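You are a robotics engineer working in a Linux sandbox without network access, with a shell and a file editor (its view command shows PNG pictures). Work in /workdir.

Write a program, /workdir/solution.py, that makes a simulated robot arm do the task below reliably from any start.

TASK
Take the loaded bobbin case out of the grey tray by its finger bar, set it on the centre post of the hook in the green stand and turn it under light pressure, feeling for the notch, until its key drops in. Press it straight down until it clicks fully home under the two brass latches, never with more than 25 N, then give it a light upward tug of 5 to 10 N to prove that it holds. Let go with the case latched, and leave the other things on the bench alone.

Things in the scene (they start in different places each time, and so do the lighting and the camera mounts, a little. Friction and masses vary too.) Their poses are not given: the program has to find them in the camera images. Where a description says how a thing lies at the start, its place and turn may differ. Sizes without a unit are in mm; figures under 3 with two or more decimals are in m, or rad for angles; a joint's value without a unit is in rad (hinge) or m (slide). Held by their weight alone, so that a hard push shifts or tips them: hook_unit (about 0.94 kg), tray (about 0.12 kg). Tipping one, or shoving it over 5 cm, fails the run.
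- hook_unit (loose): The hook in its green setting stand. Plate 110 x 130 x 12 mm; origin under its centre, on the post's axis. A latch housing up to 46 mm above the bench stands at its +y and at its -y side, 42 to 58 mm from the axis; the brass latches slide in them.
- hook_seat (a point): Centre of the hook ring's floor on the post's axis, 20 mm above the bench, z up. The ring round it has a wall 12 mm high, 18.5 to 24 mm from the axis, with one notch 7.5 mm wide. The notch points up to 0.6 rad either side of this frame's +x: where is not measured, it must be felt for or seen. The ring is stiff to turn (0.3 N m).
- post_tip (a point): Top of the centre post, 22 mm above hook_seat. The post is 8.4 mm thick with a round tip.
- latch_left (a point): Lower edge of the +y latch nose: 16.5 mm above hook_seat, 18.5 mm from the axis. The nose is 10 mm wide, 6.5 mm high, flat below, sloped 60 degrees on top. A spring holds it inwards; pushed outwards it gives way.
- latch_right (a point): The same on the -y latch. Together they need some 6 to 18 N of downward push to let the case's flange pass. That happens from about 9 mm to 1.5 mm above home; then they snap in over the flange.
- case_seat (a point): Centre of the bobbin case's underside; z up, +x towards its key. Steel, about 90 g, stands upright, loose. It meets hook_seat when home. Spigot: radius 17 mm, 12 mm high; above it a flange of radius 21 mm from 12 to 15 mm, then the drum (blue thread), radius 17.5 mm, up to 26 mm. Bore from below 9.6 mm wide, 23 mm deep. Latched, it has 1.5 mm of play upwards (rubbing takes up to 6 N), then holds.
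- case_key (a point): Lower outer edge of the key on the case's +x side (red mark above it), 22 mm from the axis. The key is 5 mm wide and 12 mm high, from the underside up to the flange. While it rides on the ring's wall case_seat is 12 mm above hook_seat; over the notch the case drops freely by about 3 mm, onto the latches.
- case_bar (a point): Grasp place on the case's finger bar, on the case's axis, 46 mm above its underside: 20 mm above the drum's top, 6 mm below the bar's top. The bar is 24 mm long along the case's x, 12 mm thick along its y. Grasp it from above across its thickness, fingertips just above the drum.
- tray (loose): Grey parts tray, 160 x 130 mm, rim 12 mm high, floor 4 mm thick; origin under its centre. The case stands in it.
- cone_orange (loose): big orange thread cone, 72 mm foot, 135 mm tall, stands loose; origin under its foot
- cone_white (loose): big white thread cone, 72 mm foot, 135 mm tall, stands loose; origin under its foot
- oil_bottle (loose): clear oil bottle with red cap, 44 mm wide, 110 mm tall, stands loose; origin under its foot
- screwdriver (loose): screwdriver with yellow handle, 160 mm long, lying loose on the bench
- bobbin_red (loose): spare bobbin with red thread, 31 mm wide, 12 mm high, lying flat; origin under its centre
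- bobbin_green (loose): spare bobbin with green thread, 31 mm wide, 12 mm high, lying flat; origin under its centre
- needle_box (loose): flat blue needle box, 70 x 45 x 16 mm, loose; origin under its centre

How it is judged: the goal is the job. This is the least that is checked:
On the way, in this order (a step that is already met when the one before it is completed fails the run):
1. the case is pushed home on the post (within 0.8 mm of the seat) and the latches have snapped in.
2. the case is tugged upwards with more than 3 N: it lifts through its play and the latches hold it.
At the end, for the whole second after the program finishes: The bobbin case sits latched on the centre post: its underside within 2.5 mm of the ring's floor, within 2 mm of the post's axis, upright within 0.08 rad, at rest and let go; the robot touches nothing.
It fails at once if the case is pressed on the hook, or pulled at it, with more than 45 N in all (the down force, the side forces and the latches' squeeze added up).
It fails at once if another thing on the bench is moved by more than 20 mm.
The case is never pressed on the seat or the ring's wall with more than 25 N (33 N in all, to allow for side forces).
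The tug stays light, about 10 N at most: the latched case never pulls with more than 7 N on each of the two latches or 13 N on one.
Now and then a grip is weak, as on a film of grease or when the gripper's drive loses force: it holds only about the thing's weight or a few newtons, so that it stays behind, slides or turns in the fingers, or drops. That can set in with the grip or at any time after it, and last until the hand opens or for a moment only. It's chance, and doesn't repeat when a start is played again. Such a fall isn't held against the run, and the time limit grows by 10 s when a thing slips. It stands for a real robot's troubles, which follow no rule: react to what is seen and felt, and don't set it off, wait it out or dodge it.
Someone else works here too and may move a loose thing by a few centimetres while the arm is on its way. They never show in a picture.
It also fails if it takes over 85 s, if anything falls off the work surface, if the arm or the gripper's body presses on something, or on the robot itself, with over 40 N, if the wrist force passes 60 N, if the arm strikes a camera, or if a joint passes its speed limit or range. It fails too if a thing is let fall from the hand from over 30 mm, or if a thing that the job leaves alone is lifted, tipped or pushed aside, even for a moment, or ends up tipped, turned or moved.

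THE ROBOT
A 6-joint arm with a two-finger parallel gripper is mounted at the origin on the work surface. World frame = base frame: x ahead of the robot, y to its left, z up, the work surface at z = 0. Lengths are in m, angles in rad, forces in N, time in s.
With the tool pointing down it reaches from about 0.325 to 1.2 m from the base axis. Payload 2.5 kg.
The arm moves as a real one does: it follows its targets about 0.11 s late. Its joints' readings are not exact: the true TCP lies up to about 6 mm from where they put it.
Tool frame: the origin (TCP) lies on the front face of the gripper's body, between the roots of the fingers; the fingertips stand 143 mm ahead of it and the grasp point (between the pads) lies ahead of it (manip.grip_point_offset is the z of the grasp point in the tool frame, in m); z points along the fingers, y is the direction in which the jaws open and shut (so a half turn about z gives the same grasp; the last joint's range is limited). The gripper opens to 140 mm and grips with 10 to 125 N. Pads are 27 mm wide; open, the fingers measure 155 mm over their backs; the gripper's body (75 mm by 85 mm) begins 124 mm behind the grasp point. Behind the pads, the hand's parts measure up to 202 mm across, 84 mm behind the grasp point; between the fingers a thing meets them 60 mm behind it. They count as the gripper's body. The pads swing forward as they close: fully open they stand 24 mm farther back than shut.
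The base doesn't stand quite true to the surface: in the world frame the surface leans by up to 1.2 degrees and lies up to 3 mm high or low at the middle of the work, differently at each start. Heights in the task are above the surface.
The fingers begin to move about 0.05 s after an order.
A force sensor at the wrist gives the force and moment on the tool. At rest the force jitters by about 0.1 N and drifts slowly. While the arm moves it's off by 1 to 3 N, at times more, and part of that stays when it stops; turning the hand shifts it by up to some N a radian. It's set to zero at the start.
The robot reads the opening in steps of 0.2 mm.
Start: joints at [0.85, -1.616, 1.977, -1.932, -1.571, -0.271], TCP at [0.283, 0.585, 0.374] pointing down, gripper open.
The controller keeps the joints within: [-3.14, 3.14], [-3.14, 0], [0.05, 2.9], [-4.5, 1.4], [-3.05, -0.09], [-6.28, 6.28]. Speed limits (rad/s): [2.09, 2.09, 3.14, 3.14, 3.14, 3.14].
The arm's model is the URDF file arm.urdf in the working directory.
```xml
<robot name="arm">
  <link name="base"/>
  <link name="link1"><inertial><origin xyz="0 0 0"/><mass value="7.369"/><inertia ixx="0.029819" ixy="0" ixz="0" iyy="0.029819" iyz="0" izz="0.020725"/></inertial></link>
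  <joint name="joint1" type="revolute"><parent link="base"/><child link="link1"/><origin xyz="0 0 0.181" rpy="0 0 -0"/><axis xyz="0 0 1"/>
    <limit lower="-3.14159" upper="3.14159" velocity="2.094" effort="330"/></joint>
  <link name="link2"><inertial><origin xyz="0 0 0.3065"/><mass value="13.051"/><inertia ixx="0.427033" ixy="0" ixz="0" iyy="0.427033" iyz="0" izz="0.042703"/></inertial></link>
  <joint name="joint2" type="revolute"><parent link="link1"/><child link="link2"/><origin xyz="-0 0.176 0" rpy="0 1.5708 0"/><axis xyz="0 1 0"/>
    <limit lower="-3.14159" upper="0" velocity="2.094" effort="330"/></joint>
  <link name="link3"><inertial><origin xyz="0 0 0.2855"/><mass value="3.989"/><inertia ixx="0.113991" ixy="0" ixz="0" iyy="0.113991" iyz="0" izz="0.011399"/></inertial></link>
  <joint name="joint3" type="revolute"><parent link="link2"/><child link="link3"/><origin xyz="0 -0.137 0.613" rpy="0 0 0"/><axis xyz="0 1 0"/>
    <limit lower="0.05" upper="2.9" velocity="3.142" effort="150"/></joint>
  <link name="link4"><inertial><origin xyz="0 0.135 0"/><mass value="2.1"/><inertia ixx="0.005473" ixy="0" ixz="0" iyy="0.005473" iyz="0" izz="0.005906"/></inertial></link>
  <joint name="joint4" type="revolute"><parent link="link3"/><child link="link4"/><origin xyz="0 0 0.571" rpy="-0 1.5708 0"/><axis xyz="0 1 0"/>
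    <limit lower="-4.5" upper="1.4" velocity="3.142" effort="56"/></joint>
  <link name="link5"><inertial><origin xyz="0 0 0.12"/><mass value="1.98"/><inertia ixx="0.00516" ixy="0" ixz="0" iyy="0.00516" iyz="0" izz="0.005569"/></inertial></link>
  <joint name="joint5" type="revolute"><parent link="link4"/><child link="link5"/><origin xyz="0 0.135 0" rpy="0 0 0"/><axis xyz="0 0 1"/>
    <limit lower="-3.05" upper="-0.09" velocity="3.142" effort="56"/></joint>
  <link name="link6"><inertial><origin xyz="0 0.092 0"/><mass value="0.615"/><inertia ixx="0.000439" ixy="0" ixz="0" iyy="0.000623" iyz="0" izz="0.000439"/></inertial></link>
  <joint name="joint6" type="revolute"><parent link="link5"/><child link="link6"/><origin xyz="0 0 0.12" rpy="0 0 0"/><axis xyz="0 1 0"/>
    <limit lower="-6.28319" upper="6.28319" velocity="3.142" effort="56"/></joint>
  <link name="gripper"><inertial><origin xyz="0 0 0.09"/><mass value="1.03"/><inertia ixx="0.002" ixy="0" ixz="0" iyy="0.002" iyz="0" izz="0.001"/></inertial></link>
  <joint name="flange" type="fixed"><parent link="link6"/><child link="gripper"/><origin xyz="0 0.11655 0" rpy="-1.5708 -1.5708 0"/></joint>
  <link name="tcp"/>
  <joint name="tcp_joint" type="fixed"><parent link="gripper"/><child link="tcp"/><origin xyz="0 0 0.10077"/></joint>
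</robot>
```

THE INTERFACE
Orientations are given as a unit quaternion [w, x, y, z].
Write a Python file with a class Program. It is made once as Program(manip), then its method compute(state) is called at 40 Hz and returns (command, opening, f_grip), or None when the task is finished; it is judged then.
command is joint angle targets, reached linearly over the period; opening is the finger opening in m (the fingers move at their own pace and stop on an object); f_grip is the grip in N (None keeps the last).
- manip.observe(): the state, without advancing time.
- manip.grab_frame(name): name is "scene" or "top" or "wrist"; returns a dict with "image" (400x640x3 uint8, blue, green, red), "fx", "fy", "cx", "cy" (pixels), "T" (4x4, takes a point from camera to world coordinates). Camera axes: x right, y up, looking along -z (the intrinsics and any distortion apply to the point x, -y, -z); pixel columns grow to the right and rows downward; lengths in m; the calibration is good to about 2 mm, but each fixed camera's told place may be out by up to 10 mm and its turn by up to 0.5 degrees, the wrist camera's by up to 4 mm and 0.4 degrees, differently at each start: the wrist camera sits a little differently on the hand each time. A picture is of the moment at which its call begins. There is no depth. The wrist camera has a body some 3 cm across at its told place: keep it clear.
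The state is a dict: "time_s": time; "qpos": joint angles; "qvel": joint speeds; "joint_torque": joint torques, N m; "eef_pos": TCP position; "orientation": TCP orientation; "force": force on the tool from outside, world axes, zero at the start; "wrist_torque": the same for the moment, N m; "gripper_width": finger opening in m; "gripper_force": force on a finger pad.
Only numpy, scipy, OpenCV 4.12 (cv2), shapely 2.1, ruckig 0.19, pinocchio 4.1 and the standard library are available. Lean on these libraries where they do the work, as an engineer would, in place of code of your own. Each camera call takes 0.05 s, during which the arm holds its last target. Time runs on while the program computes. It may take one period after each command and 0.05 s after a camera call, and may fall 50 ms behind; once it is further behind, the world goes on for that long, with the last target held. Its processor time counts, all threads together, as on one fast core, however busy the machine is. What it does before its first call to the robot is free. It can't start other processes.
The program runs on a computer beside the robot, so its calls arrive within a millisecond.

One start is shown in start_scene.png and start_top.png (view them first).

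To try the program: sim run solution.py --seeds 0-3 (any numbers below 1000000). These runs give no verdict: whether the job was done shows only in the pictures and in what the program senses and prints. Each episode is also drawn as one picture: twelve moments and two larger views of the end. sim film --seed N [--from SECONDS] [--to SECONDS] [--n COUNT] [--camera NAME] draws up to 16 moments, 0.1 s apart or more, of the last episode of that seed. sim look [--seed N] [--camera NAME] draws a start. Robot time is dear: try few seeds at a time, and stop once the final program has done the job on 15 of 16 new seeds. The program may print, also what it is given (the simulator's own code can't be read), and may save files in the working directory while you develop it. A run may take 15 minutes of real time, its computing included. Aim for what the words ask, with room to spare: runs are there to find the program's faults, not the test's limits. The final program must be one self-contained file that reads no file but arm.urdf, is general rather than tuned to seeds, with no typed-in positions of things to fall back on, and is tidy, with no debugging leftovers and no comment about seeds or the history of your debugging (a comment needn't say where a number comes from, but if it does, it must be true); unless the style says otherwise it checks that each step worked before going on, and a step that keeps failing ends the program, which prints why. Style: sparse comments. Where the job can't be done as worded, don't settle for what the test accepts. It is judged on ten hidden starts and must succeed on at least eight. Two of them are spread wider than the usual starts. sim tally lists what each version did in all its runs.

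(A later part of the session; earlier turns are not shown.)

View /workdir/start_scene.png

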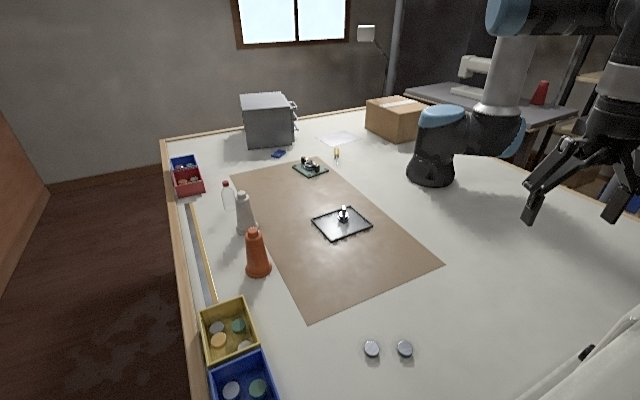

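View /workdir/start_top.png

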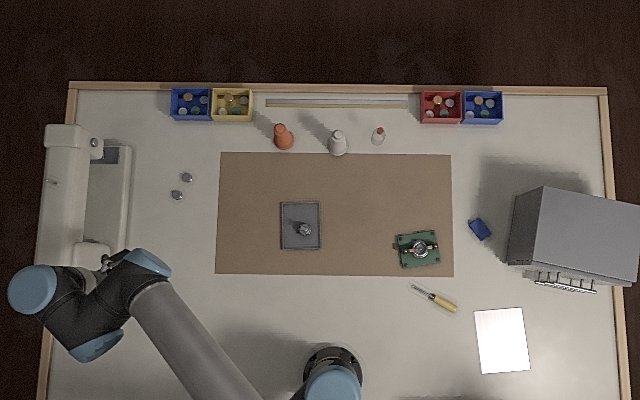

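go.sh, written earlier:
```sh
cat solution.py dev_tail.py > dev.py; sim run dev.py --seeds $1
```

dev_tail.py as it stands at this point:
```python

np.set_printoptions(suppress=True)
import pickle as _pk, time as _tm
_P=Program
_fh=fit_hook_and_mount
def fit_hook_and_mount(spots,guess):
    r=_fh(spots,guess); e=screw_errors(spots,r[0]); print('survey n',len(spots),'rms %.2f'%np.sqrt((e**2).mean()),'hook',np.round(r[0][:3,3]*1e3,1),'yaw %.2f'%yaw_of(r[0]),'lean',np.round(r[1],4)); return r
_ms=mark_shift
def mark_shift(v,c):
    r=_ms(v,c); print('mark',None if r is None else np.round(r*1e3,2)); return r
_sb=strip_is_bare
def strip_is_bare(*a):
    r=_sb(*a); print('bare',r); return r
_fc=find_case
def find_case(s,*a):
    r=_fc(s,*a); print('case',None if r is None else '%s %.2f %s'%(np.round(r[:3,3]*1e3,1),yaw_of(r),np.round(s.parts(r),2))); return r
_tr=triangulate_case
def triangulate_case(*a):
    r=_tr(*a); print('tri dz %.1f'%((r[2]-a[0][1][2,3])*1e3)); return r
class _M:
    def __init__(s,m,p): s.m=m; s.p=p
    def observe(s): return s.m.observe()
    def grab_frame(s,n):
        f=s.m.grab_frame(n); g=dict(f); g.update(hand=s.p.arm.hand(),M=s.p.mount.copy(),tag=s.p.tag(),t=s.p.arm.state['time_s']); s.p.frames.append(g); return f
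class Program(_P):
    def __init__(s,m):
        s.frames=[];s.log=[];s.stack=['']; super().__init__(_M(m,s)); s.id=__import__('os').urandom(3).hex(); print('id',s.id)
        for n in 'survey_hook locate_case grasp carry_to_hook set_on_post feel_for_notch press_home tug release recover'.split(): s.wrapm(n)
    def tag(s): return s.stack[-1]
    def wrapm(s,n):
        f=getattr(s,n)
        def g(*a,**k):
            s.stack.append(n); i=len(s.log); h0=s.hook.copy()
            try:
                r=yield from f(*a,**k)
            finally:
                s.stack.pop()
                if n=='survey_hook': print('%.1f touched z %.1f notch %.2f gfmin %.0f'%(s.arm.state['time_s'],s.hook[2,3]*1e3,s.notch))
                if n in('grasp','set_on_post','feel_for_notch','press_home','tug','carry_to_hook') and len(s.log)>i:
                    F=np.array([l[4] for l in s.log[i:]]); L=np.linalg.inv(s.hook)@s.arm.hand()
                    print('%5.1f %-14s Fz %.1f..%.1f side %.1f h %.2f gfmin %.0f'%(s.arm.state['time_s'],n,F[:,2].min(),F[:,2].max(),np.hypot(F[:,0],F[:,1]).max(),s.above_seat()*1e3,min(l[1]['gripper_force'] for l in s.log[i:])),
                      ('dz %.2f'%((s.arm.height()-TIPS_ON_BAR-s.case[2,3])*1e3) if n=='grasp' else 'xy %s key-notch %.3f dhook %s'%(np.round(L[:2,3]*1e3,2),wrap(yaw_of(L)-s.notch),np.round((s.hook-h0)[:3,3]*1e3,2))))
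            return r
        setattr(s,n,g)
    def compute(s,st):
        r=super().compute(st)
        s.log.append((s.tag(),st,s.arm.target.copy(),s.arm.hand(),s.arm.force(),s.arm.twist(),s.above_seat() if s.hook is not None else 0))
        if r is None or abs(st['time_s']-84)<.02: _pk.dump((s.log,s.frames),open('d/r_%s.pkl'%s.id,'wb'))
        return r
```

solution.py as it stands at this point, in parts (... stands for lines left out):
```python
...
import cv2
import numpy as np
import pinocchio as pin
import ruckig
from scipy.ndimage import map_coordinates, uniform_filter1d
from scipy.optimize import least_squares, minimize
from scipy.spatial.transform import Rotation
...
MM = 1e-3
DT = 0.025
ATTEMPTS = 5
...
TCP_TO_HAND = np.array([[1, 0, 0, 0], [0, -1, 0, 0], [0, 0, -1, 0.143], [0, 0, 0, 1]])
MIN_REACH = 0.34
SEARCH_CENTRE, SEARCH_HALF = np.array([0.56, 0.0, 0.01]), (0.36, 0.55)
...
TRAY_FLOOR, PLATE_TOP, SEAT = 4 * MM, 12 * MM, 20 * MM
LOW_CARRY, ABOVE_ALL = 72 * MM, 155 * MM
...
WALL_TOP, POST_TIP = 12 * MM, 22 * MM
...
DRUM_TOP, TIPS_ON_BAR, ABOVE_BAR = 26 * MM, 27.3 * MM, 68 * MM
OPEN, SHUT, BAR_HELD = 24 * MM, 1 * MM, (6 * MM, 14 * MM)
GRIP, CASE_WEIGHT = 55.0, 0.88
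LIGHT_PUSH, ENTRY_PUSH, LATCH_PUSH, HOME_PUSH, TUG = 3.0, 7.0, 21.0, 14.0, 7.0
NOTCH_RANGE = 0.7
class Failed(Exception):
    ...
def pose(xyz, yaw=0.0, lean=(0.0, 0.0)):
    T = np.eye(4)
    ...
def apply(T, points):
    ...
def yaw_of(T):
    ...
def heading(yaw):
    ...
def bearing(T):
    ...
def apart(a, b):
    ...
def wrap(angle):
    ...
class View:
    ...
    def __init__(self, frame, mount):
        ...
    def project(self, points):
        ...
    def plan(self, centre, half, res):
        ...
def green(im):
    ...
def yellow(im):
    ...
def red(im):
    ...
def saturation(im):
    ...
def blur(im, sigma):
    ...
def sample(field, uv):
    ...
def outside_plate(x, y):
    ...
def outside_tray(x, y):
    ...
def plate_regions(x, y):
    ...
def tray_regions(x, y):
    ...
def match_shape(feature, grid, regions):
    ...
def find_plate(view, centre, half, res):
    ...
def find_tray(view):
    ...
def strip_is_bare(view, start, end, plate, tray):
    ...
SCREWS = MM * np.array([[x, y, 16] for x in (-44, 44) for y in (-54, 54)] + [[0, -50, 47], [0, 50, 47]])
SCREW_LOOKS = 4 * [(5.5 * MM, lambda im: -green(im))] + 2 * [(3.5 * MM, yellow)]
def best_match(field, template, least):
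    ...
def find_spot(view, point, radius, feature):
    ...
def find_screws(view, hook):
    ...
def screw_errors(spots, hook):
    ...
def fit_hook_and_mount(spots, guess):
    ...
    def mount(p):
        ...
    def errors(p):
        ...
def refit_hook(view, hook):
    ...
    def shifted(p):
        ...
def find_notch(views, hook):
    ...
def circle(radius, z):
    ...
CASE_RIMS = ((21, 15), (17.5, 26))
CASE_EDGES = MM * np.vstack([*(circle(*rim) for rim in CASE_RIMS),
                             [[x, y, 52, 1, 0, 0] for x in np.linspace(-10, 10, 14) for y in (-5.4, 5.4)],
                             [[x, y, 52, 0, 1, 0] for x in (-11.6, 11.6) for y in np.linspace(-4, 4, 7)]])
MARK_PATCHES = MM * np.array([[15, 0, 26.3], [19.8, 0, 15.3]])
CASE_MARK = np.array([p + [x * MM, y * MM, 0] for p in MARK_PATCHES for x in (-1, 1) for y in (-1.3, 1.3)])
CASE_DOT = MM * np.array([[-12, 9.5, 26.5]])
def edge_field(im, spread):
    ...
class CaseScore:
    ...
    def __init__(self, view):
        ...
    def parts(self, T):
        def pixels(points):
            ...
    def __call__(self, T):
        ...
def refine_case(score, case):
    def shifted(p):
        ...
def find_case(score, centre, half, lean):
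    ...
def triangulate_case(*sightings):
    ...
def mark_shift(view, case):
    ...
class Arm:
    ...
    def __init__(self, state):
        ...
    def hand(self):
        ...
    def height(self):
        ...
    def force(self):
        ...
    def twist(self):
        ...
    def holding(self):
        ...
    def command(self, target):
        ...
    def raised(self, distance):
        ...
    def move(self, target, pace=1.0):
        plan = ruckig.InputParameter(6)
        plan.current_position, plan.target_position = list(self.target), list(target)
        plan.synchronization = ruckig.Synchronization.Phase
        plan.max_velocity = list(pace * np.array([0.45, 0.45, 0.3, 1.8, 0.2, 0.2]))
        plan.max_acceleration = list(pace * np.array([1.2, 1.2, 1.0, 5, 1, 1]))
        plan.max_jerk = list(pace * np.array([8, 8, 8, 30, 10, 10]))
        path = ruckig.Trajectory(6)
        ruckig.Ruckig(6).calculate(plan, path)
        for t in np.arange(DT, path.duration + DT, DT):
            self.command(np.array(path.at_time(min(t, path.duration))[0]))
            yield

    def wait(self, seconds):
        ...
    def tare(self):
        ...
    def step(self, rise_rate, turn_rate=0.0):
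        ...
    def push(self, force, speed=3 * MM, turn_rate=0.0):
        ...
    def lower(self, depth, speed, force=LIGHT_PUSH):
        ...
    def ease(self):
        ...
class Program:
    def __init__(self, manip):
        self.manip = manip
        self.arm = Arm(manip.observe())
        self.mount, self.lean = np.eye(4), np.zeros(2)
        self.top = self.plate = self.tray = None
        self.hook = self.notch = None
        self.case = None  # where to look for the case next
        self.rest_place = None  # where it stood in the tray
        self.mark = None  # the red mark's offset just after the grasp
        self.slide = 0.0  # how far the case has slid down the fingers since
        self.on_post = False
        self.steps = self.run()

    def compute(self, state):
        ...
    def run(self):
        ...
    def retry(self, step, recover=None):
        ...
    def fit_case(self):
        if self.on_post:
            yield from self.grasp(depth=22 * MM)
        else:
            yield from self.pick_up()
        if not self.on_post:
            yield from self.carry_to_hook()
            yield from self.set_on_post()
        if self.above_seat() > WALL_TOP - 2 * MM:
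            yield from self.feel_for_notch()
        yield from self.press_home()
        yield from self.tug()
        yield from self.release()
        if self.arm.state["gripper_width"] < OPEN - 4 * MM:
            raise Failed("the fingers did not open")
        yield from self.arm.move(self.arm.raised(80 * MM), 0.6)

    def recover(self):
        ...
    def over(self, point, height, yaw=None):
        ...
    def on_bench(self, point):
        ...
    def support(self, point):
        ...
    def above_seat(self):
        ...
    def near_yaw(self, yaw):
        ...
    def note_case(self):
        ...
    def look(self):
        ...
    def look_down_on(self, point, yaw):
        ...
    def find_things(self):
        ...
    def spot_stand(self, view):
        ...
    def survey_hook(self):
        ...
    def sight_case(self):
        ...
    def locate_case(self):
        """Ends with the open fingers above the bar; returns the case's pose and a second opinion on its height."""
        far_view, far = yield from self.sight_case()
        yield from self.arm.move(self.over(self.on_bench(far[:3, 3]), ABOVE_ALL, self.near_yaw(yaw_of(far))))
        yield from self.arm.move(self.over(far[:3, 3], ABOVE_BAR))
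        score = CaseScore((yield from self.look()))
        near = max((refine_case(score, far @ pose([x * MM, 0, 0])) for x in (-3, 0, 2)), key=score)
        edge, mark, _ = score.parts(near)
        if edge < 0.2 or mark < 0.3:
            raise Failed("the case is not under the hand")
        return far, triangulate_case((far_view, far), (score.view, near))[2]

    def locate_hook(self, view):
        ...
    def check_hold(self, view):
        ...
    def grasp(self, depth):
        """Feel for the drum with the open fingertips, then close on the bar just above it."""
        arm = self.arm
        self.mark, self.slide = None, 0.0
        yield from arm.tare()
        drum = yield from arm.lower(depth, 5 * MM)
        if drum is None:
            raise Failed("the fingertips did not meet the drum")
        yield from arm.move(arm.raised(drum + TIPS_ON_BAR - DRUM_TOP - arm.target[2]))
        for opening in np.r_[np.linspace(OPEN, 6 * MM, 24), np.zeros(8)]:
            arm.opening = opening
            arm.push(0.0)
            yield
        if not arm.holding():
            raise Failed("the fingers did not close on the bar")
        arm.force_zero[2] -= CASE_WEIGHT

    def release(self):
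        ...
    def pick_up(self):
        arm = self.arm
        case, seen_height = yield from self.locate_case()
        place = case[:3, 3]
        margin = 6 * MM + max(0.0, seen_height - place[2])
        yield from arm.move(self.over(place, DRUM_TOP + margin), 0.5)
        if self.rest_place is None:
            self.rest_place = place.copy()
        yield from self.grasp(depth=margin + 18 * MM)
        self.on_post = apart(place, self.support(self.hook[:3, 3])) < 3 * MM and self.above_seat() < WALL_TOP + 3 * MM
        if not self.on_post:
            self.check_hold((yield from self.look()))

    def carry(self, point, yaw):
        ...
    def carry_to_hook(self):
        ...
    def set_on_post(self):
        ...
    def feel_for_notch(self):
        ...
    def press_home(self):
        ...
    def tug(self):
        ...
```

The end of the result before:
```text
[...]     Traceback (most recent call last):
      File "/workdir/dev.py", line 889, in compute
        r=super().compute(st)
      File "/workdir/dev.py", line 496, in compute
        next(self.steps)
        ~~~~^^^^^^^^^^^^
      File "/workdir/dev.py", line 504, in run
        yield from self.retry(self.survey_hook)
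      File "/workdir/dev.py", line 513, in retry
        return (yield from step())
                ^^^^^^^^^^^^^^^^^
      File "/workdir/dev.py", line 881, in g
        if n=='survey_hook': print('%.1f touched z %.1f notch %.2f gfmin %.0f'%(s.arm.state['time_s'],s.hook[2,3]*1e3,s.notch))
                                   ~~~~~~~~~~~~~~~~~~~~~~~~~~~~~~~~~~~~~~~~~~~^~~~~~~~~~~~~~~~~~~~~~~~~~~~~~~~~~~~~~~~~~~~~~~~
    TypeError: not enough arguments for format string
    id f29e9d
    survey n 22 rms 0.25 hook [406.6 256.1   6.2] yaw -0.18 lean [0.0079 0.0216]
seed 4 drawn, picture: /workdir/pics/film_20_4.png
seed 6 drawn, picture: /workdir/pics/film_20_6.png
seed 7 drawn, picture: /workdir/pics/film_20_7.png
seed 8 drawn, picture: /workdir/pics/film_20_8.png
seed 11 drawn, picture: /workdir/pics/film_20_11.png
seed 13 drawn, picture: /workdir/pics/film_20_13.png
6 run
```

```bash
cd /workdir; sed -i "s/notch %.2f gfmin %.0f'/notch %.2f'/" dev_tail.py; cat > e4.py <<'E'
exec(open('ed.py').read())
between('        for t in np.arange(DT, path','    def wait','''        t, rate = 0.0, 1.0
        while t < path.duration:
            t, before = min(t + rate * DT, path.duration), self.q
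            self.command(np.array(path.at_time(t)[0]))
            # The path's clock slows down where a joint would pass 70 % of its speed limit.
            load = np.max(abs(self.q - before) / self.model.velocityLimit) / DT
            rate = min(1.0, 0.7 * rate / max(load, 1e-6))
            yield

''')
open('solution.py','w').write(s)
E
python3 e4.py; sh go.sh 4
```

```text
seed 4: ran (40.35 s, 0.07 s of it while the program computed)
  peaks (forces smoothed over 0.04 s; joint_speed as a share of its limit): {'wrist_N': 12.94, 'joint_speed': 0.66}
  printed:
    id 62b74b
    survey n 22 rms 0.25 hook [ 456.8 -107.4    1.7] yaw -0.33 lean [-0.0035  0.0273]
    11.0 touched z 6.0 notch 0.34
    case [638.3 152.9   4.5] 1.21 [0.52 0.99 0.51]
    case [638.2 153.2   4. ] 1.21 [0.49 0.98 0.57]
    tri dz 4.5
     19.5 grasp          Fz -1.1..3.9 side 1.3 h -18.75 gfmin 0 dz 3.24
    mark [-0.7  -0.58]
    bare True
    mark [-0.27 -0.51]
     22.7 carry_to_hook  Fz -1.8..2.5 side 3.3 h 51.90 gfmin 54 xy [0.16 0.12] key-notch -0.280 dhook [ 0.15 -0.13 -0.  ]
     27.4 set_on_post    Fz -0.7..4.5 side 2.7 h 12.72 gfmin 54 xy [-0.22  0.24] key-notch -0.280 dhook [0. 0. 0.]
     30.2 feel_for_notch Fz -0.4..3.3 side 1.1 h 9.40 gfmin 54 xy [-0.45  0.25] key-notch -0.000 dhook [0. 0. 0.]
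     34.0 press_home     Fz -7.4..13.5 side 5.1 h -0.18 gfmin 53 xy [-0.51 -0.05] key-notch -0.000 dhook [0. 0. 0.]
     37.6 tug            Fz -7.0..12.9 side 1.9 h 1.29 gfmin 54 xy [-1.27  0.08] key-notch -0.000 dhook [0. 0. 0.]
    Done: the case is latched and held the tug.
seed 4 drawn, picture: /workdir/pics/film_21_4.png
1 run
```

```bash
cd /workdir; sh go.sh 6,7,8,11,13,24 | grep -v drawn
```

```text
seed 6: ran (44.73 s)
  peaks (forces smoothed over 0.04 s; joint_speed as a share of its limit): {'wrist_N': 12.34, 'joint_speed': 0.64}
  printed:
    id 001436
    survey n 21 rms 0.30 hook [ 569.2 -158.     5.4] yaw -0.09 lean [-0.0084  0.0221]
    12.2 touched z 2.7 notch 0.59
    case [669.3 203.9   2. ] -2.81 [0.61 0.81 0.56]
    case [667.6 204.6   1.4] -2.82 [0.53 0.84 0.61]
    tri dz 6.4
     22.0 grasp          Fz -0.5..4.4 side 1.7 h -15.80 gfmin 0 dz 5.47
    mark [-1.31 -0.34]
    bare True
    mark [-1.28 -0.3 ]
     26.5 carry_to_hook  Fz -1.8..2.4 side 3.8 h 51.92 gfmin 54 xy [0.7 0.3] key-notch -0.280 dhook [ 0.21 -0.01 -0.  ]
     31.1 set_on_post    Fz -1.1..4.5 side 2.5 h 12.81 gfmin 54 xy [1.03 0.34] key-notch -0.280 dhook [0. 0. 0.]
     34.0 feel_for_notch Fz -0.5..3.1 side 1.4 h 9.37 gfmin 54 xy [0.77 0.36] key-notch -0.000 dhook [0. 0. 0.]
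     37.9 press_home     Fz -3.0..12.7 side 3.7 h -0.21 gfmin 53 xy [0.55 0.23] key-notch -0.000 dhook [0. 0. 0.]
     42.0 tug            Fz -6.9..12.8 side 1.6 h 0.87 gfmin 53 xy [-0.32  0.63] key-notch -0.000 dhook [0. 0. 0.]
    Done: the case is latched and held the tug.
seed 7: ran (42.58 s, 0.06 s of it while the program computed)
  peaks (forces smoothed over 0.04 s; joint_speed as a share of its limit): {'wrist_N': 11.63, 'joint_speed': 0.64}
  printed:
    id 222b32
    survey n 22 rms 0.39 hook [528.4 159.9   5.7] yaw -0.21 lean [0.0017 0.0068]
    11.4 touched z 5.0 notch -0.10
    case [516.8 -65.9   8.6] 2.32 [0.47 0.86 0.48]
    case [516.6 -65.8   8.7] 2.34 [0.47 0.88 0.59]
    tri dz -2.3
     21.0 grasp          Fz -0.5..6.4 side 1.8 h -19.07 gfmin 0 dz -2.74
    mark [-0.78 -0.31]
    bare True
    mark [-0.89 -0.31]
     25.0 carry_to_hook  Fz -3.0..1.8 side 2.8 h 51.92 gfmin 53 xy [0.26 0.06] key-notch 0.280 dhook [ 0.26 -0.08 -0.  ]
     29.6 set_on_post    Fz -1.0..4.4 side 2.4 h 12.94 gfmin 54 xy [0.31 0.17] key-notch 0.280 dhook [0. 0. 0.]
     32.4 feel_for_notch Fz -0.3..2.9 side 1.2 h 9.34 gfmin 54 xy [0.1  0.21] key-notch 0.000 dhook [0. 0. 0.]
     36.4 press_home     Fz -4.5..12.6 side 4.7 h -0.08 gfmin 54 xy [-0.06 -0.47] key-notch 0.000 dhook [0. 0. 0.]
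     39.9 tug            Fz -6.9..12.6 side 1.7 h 0.76 gfmin 54 xy [-0.74 -0.69] key-notch 0.000 dhook [0. 0. 0.]
    Done: the case is latched and held the tug.
seed 8: ran (40.48 s)
  peaks (forces smoothed over 0.04 s; joint_speed as a share of its limit): {'wrist_N': 11.68, 'joint_speed': 0.65}; upsets: ['hook_unit was moved 16 mm at 1.9 s']
  printed:
    id 0d4c88
    survey n 21 rms 0.26 hook [ 510.6 -111.6    1.7] yaw 0.24 lean [-0.0082  0.0255]
    11.8 touched z 1.7 notch -0.35
    case [545.8 157.9   2.4] 1.01 [0.53 0.92 0.55]
    case [545.8 157.6   2.4] 1.00 [0.53 0.96 0.53]
    tri dz 2.2
     19.7 grasp          Fz -0.4..4.2 side 1.0 h -16.22 gfmin 0 dz 2.99
    mark [-0.41 -0.64]
    bare True
    mark [-0.09 -0.63]
     22.6 carry_to_hook  Fz -2.2..1.6 side 3.1 h 51.87 gfmin 53 xy [-0.09  0.07] key-notch 0.280 dhook [ 0.4   0.14 -0.01]
     27.4 set_on_post    Fz -1.6..5.0 side 2.5 h 12.62 gfmin 54 xy [-0.49  0.22] key-notch 0.280 dhook [0. 0. 0.]
     30.4 feel_for_notch Fz -0.4..3.4 side 1.1 h 9.37 gfmin 54 xy [-0.68  0.4 ] key-notch -0.000 dhook [0. 0. 0.]
     34.0 press_home     Fz -6.8..12.7 side 2.5 h -0.03 gfmin 53 xy [-0.34  0.04] key-notch -0.000 dhook [0. 0. 0.]
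     37.8 tug            Fz -6.9..12.6 side 1.4 h 1.41 gfmin 54 xy [-1.03  0.73] key-notch -0.000 dhook [0. 0. 0.]
    Done: the case is latched and held the tug.
seed 11: ran (42.75 s)
  peaks (forces smoothed over 0.04 s; joint_speed as a share of its limit): {'wrist_N': 12.14, 'joint_speed': 0.71}
  printed:
    id 07cb33
    survey n 21 rms 0.22 hook [ 370.6 -322.2   -2.4] yaw -0.37 lean [-0.0036  0.0014]
    11.9 touched z -0.0 notch -0.24
    case [603.8 258.7   1.6] -1.32 [0.57 0.9  0.64]
    case [603.2 259.    1.5] -1.34 [0.52 0.95 0.65]
    tri dz 0.6
     21.2 grasp          Fz -0.7..4.6 side 1.1 h -17.73 gfmin 0 dz 0.72
    mark [-0.7   0.01]
    bare True
    mark [-0.58 -0.09]
     25.1 carry_to_hook  Fz -2.5..2.5 side 3.2 h 51.93 gfmin 54 xy [0.25 0.07] key-notch 0.280 dhook [ 0.3  -0.09 -0.  ]
     29.8 set_on_post    Fz -0.8..4.9 side 2.6 h 12.57 gfmin 54 xy [-0.14 -0.04] key-notch 0.280 dhook [0. 0. 0.]
     32.7 feel_for_notch Fz -0.7..3.0 side 1.1 h 9.34 gfmin 54 xy [-0.37  0.13] key-notch -0.005 dhook [0. 0. 0.]
     36.6 press_home     Fz -5.6..12.6 side 4.8 h -0.15 gfmin 54 xy [-0.6   0.59] key-notch -0.005 dhook [0. 0. 0.]
     40.0 tug            Fz -6.8..12.7 side 1.6 h 1.49 gfmin 54 xy [-1.26  1.12] key-notch -0.005 dhook [0. 0. 0.]
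    Done: the case is latched and held the tug.
seed 13: ran (40.33 s)
  peaks (forces smoothed over 0.04 s; joint_speed as a share of its limit): {'wrist_N': 12.71, 'joint_speed': 0.66}; upsets: ['hook_unit was moved 32 mm at 0.8 s']
  printed:
    id ce3cb8
    survey n 22 rms 0.25 hook [406.6 256.1   6.2] yaw -0.18 lean [0.0072 0.0224]
    11.5 touched z 4.4 notch -0.09
    case [697.3 -76.6   0.2] -1.41 [0.57 0.61 0.6 ]
    case [696.7 -76.1  -0.5] -1.41 [0.55 0.81 0.57]
    tri dz 3.8
     19.9 grasp          Fz -0.6..3.5 side 1.5 h -20.92 gfmin 0 dz 4.05
    mark [-0.41  0.19]
    bare True
    mark [-0.66  0.16]
     23.1 carry_to_hook  Fz -2.9..2.1 side 4.6 h 51.89 gfmin 54 xy [-0.02  0.01] key-notch 0.280 dhook [ 0.16 -0.11 -0.  ]
     27.8 set_on_post    Fz -1.4..4.8 side 2.4 h 12.58 gfmin 54 xy [-0.17 -0.02] key-notch 0.280 dhook [0. 0. 0.]
     30.7 feel_for_notch Fz -0.4..3.1 side 1.0 h 9.39 gfmin 54 xy [-0.37 -0.06] key-notch 0.000 dhook [0. 0. 0.]
     34.3 press_home     Fz -5.9..13.3 side 5.1 h -0.13 gfmin 54 xy [-0.39  0.2 ] key-notch 0.000 dhook [0. 0. 0.]
     37.6 tug            Fz -7.0..13.1 side 2.4 h 1.51 gfmin 54 xy [-1.02  0.  ] key-notch 0.000 dhook [0. 0. 0.]
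    Done: the case is latched and held the tug.
seed 24: ran (42.18 s)
  peaks (forces smoothed over 0.04 s; joint_speed as a share of its limit): {'wrist_N': 11.75, 'joint_speed': 0.63}; upsets: ['hook_unit was moved 35 mm at 0.8 s']
  printed:
    id a3273c
    survey n 21 rms 0.33 hook [553.7 288.2   5.8] yaw 0.02 lean [ 0.0079 -0.0004]
    10.7 touched z 7.0 notch -0.61
    case [ 459.7 -333.6    6.3] -0.50 [0.51 0.68 0.57]
    case [ 459.5 -334.3    6. ] -0.49 [0.5  0.95 0.49]
    tri dz -5.0
     20.2 grasp          Fz -0.4..5.4 side 1.5 h -26.83 gfmin 0 dz -5.85
    mark [0.4  0.12]
    bare True
    mark [0.29 0.13]
     24.3 carry_to_hook  Fz -2.6..2.7 side 2.7 h 51.94 gfmin 54 xy [-0.26  0.19] key-notch 0.279 dhook [ 0.11 -0.27 -0.  ]
     29.0 set_on_post    Fz -1.0..4.3 side 2.3 h 12.48 gfmin 54 xy [-0.81  0.2 ] key-notch 0.280 dhook [0. 0. 0.]
     31.9 feel_for_notch Fz -0.5..2.9 side 1.1 h 9.32 gfmin 54 xy [-1.01  0.22] key-notch -0.000 dhook [0. 0. 0.]
     35.7 press_home     Fz -4.3..12.4 side 5.1 h -0.03 gfmin 53 xy [-1.12 -0.02] key-notch 0.000 dhook [0. 0. 0.]
     39.5 tug            Fz -6.8..12.5 side 1.8 h 1.52 gfmin 53 xy [-1.71 -0.19] key-notch -0.000 dhook [0. 0. 0.]
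    Done: the case is latched and held the tug.
6 run
```

```bash
cd /workdir; cat > e5.py <<'E'
exec(open('ed.py').read())
rep('for x in (-3, 0, 2)','for x in (-3, 0, 3)')
rep('''        self.mark, self.slide = None, 0.0
''','''        self.mark = None
''')
rep('''        arm.force_zero[2] -= CASE_WEIGHT
''','''        arm.force_zero[2] -= CASE_WEIGHT
        self.slide = arm.height() - drum - (TIPS_ON_BAR - DRUM_TOP)
''')
rep('# how far the case has slid down the fingers since','# how much lower than nominal the case hangs in the fingers')
rep('''        if self.rest_place is None:
            self.rest_place = place.copy()
''','''        if self.rest_place is None:
            self.rest_place = np.r_[place[:2], seen_height]
''')
rep('WALL_TOP - 2 * MM','WALL_TOP - 1.5 * MM')
open('solution.py','w').write(s)
E
python3 e5.py
cat > inj.py <<'E'

_P2=Program
class Program(_P2):
    done=False; t_open=None
    def compute(s,st):
        r=super().compute(st)
        if r is None: return r
        t=st['time_s']; a=s.arm
        if not s.done and s.tag()=='carry_to_hook' and MODE=='tray' and a.height()-TIPS_ON_BAR-s.rest_place[2]>.008: s.done=True; s.t_open=t
        if not s.done and s.tag()=='set_on_post' and MODE=='post' and s.above_seat()<.025: s.done=True; s.t_open=t
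        if s.t_open is not None and t-s.t_open<(.5 if MODE!='post' else .2): return r[0],.02,r[2]
        return r
    def carry(s,point,yaw):
        if MODE=='mat' and not s.done:
            s.done=True; a=s.arm; st=s.on_bench(a.target[:3]); en=s.on_bench(point)
            yield from a.move(s.over(st,.024+TIPS_ON_BAR),.7)
            for _ in a.move(s.over(st+(en-st)*.7,.024+TIPS_ON_BAR,yaw),.7):
                yield
                if s.t_open is None and apart(a.hand()[:3,3],st)>.45*apart(en,st): s.t_open=a.state['time_s']; p=a.hand()
            yield from a.move(s.over(st+(en-st)*.7,.1)); s.case=p
            return False
        return (yield from super().carry(point,yaw))
    def set_on_post(s):
        if MODE=='back' and not s.done:
            s.done=True; raise Failed('injected slip')
        yield from super().set_on_post()
E
i=0; for m in tray mat post back; do (cat solution.py dev_tail.py; echo "MODE='$m'"; cat inj.py) > dev_$m.py; sim run dev_$m.py --seeds $((26+i)) > out_$m.txt & i=$((i+1)); wait; done; cat out_*.txt
```

```text
seed 29: ran (59.7 s)
  peaks (forces smoothed over 0.04 s; joint_speed as a share of its limit): {'wrist_N': 12.07, 'joint_speed': 0.63}
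  printed:
    id ddf975
    survey n 23 rms 0.27 hook [ 587.5 -117.2    6.6] yaw -0.18 lean [-0.0196  0.0075]
    11.8 touched z 5.4 notch 0.45
    case [412.1 250.7   3.6] -1.76 [0.54 0.91 0.73]
    case [411.8 251.    3.4] -1.75 [0.51 0.92 0.71]
    tri dz -1.2
     21.2 grasp          Fz -0.8..5.5 side 1.9 h -23.30 gfmin 0 dz -1.01
    mark [-0.59 -0.11]
    bare True
    mark [-0.66 -0.12]
     24.7 carry_to_hook  Fz -2.1..3.2 side 3.8 h 51.57 gfmin 54 xy [0.1  0.14] key-notch -0.279 dhook [ 0.21 -0.08  0.  ]
    24.7 s, attempt 1: injected slip
    bare True
    case [411.2 250.7   3.5] -0.01 [0.56 0.91 0.64]
    tri dz -1.3
     38.9 grasp          Fz -0.5..6.9 side 2.1 h -23.32 gfmin 0 dz -1.15
    mark [-0.26 -0.4 ]
    bare True
    mark [-0.33 -0.39]
     42.1 carry_to_hook  Fz -2.4..2.4 side 3.2 h 51.65 gfmin 54 xy [0.01 0.06] key-notch -0.280 dhook [-0. -0.  0.]
     46.8 set_on_post    Fz -0.9..4.6 side 2.6 h 12.08 gfmin 54 xy [-0.58  0.  ] key-notch -0.280 dhook [0. 0. 0.]
     49.6 feel_for_notch Fz -0.8..2.7 side 1.2 h 9.26 gfmin 54 xy [-0.84  0.02] key-notch -0.000 dhook [0. 0. 0.]
     53.5 press_home     Fz -6.4..12.5 side 5.1 h -0.02 gfmin 54 xy [-0.89  0.45] key-notch -0.000 dhook [0. 0. 0.]
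     57.0 tug            Fz -6.8..12.5 side 1.5 h 1.60 gfmin 54 xy [-1.61  0.85] key-notch -0.000 dhook [0. 0. 0.]
    Done: the case is latched and held the tug.
seed 29 drawn, picture: /workdir/pics/film_31_29.png
1 run
seed 27: ran (56.63 s)
  peaks (forces smoothed over 0.04 s; joint_speed as a share of its limit): {'wrist_N': 11.68, 'joint_speed': 0.63}; upsets: ['hook_unit was moved 32 mm at 0.8 s']
  printed:
    id 4591c9
    survey n 20 rms 0.41 hook [581.1 374.2   7.4] yaw -0.13 lean [ 0.001  -0.0013]
    10.8 touched z 8.8 notch 0.49
    case [ 439.9 -312.2   11.9] -1.11 [0.5  0.89 0.52]
    case [ 439.3 -311.8   11.9] -1.13 [0.47 0.9  0.53]
    tri dz -8.4
     21.5 grasp          Fz -0.8..6.0 side 1.2 h -26.09 gfmin 0 dz -8.93
    mark [0.28 0.36]
     25.0 carry_to_hook  Fz -3.1..2.6 side 3.5 h 50.26 gfmin 0 xy [ -14.25 -209.54] key-notch -0.280 dhook [0. 0. 0.]
    25.0 s, attempt 1: the case slid out of the hand
    case [513.7  57.   12.3] 0.23 [0.47 0.78 0.28]
    case [513.9  58.1  12.4] 0.26 [0.45 0.8  0.34]
    tri dz -8.2
     35.6 grasp          Fz -0.5..5.0 side 1.4 h -24.55 gfmin 0 dz -7.88
    mark [0.58 0.03]
    bare True
    mark [0.37 0.06]
     38.7 carry_to_hook  Fz -2.4..2.5 side 2.5 h 51.64 gfmin 54 xy [-0.35 -0.13] key-notch -0.280 dhook [0.11 0.07 0.  ]
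     43.3 set_on_post    Fz -0.9..4.4 side 2.5 h 12.13 gfmin 54 xy [-1.02 -0.43] key-notch -0.280 dhook [0. 0. 0.]
     46.2 feel_for_notch Fz -0.4..3.2 side 1.2 h 9.32 gfmin 54 xy [-1.17 -0.61] key-notch -0.000 dhook [0. 0. 0.]
     50.1 press_home     Fz -6.5..12.4 side 4.8 h -0.03 gfmin 54 xy [-1.13 -1.24] key-notch 0.000 dhook [0. 0. 0.]
     53.9 tug            Fz -6.8..12.6 side 1.5 h 1.65 gfmin 54 xy [-1.71 -1.56] key-notch -0.000 dhook [0. 0. 0.]
    Done: the case is latched and held the tug.
seed 27 drawn, picture: /workdir/pics/film_29_27.png
1 run
seed 28: ran (70.68 s, 0.18 s of it while the program computed)
  peaks (forces smoothed over 0.04 s; joint_speed as a share of its limit): {'wrist_N': 12.07, 'joint_speed': 0.64}
  printed:
    id 89fbc3
    survey n 22 rms 0.35 hook [ 582.7 -146.2    3. ] yaw -0.36 lean [-0.0117  0.0067]
    11.6 touched z 4.6 notch -0.54
    case [379.  262.1   5.5] -2.90 [0.57 0.73 0.63]
    case [378.6 262.2   5.2] -2.87 [0.56 0.61 0.61]
    tri dz 4.7
     21.4 grasp          Fz -0.5..4.9 side 1.4 h -16.94 gfmin 0 dz 2.82
    mark [-1.53 -0.18]
    bare True
    mark [-1.39 -0.13]
     26.8 carry_to_hook  Fz -2.9..2.7 side 3.1 h 51.62 gfmin 54 xy [ 0.6  -0.07] key-notch 0.279 dhook [ 0.09 -0.3   0.  ]
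     29.0 set_on_post    Fz -0.6..8.1 side 3.3 h 23.42 gfmin 0 xy [ 1.4  -0.55] key-notch 0.280 dhook [0. 0. 0.]
    29.0 s, attempt 1: the post did not enter the bore
    bare True
    case [375.4 263.8   5.2] -0.66 [0.5  0.95 0.62]
    tri dz 1.1
     41.5 grasp          Fz -0.4..6.1 side 1.7 h -16.88 gfmin 0 dz 2.93
    mark [-0.09  0.12]
    bare True
    mark [-0.23  0.03]
     44.8 carry_to_hook  Fz -4.0..1.2 side 3.6 h 51.57 gfmin 24 xy [-0.09  0.06] key-notch 0.280 dhook [ 0.   -0.07  0.  ]
     49.3 set_on_post    Fz -1.8..3.3 side 1.7 h 12.43 gfmin 24 xy [-0.03  0.01] key-notch 0.280 dhook [0. 0. 0.]
     52.1 feel_for_notch Fz -0.3..2.9 side 1.2 h 9.37 gfmin 24 xy [-0.31  0.05] key-notch -0.000 dhook [0. 0. 0.]
     56.4 press_home     Fz -0.7..12.6 side 2.7 h -1.50 gfmin 22 xy [-0.  -0.2] key-notch -0.000 dhook [0. 0. 0.]
     59.5 tug            Fz -1.3..12.9 side 1.6 h 2.50 gfmin 20 xy [-1.03 -0.01] key-notch -0.000 dhook [0. 0. 0.]
    59.5 s, attempt 2: the tug was not held: the fingers slid or the latches are not in
     63.4 grasp          Fz -0.2..5.9 side 1.4 h 0.40 gfmin 0 dz 20.31
     64.1 press_home     Fz 2.1..12.8 side 3.9 h 0.20 gfmin 54 xy [-0.63 -0.15] key-notch -0.000 dhook [0. 0. 0.]
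     67.9 tug            Fz -6.8..13.1 side 1.6 h 1.66 gfmin 53 xy [-1.44 -0.03] key-notch -0.000 dhook [0. 0. 0.]
    Done: the case is latched and held the tug.
seed 28 drawn, picture: /workdir/pics/film_30_28.png
1 run
seed 26: ran (60.73 s, 0.06 s of it while the program computed)
  peaks (forces smoothed over 0.04 s; joint_speed as a share of its limit): {'wrist_N': 12.07, 'joint_speed': 0.63}
  printed:
    id 60505d
    survey n 22 rms 0.33 hook [ 514.3 -231.6    2. ] yaw 0.18 lean [-0.0079  0.0109]
    12.3 touched z 1.2 notch 0.03
    case [487.3 267.5   1.5] 2.43 [0.53 0.84 0.62]
    case [486.9 267.7   1.5] 2.43 [0.52 0.83 0.65]
    tri dz 1.8
     21.7 grasp          Fz -0.7..6.1 side 1.5 h -19.22 gfmin 0 dz 0.75
    mark [-1.05 -0.44]
    bare True
     22.8 carry_to_hook  Fz -1.3..2.6 side 1.6 h 46.76 gfmin 0 xy [ 60.73 496.33] key-notch 2.226 dhook [0. 0. 0.]
    22.8 s, attempt 1: the case slid out of the hand
    case [496.  271.1   1.5] 2.56 [0.53 0.81 0.61]
    tri dz 1.2
     30.4 grasp          Fz -0.8..7.3 side 2.4 h -19.28 gfmin 0 dz 0.60
    mark [-1.21 -0.35]
    bare True
     31.4 carry_to_hook  Fz -1.3..2.3 side 1.6 h 46.74 gfmin 0 xy [ 70.29 498.13] key-notch 2.359 dhook [0. 0. 0.]
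    31.4 s, attempt 2: the case slid out of the hand
    case [495.8 270.9   1.3] 2.57 [0.52 0.84 0.61]
    tri dz 1.6
     39.1 grasp          Fz -0.6..6.3 side 1.6 h -19.29 gfmin 0 dz 0.85
    mark [-1.23 -0.43]
    bare True
    mark [-1.32 -0.53]
     43.4 carry_to_hook  Fz -2.9..2.6 side 3.2 h 51.67 gfmin 54 xy [ 0.67 -0.12] key-notch -0.280 dhook [ 0.26 -0.03 -0.  ]
     48.0 set_on_post    Fz -0.5..4.8 side 2.6 h 12.41 gfmin 54 xy [ 0.77 -0.05] key-notch -0.280 dhook [0. 0. 0.]
     50.9 feel_for_notch Fz -0.4..2.9 side 1.3 h 9.36 gfmin 54 xy [0.55 0.15] key-notch -0.000 dhook [0. 0. 0.]
     54.7 press_home     Fz -7.6..12.6 side 3.8 h -0.25 gfmin 53 xy [0.58 0.14] key-notch -0.000 dhook [0. 0. 0.]
     58.0 tug            Fz -7.1..13.0 side 1.7 h 1.33 gfmin 54 xy [-0.02  0.85] key-notch -0.000 dhook [0. 0. 0.]
    Done: the case is latched and held the tug.
seed 26 drawn, picture: /workdir/pics/film_28_26.png
1 run
```

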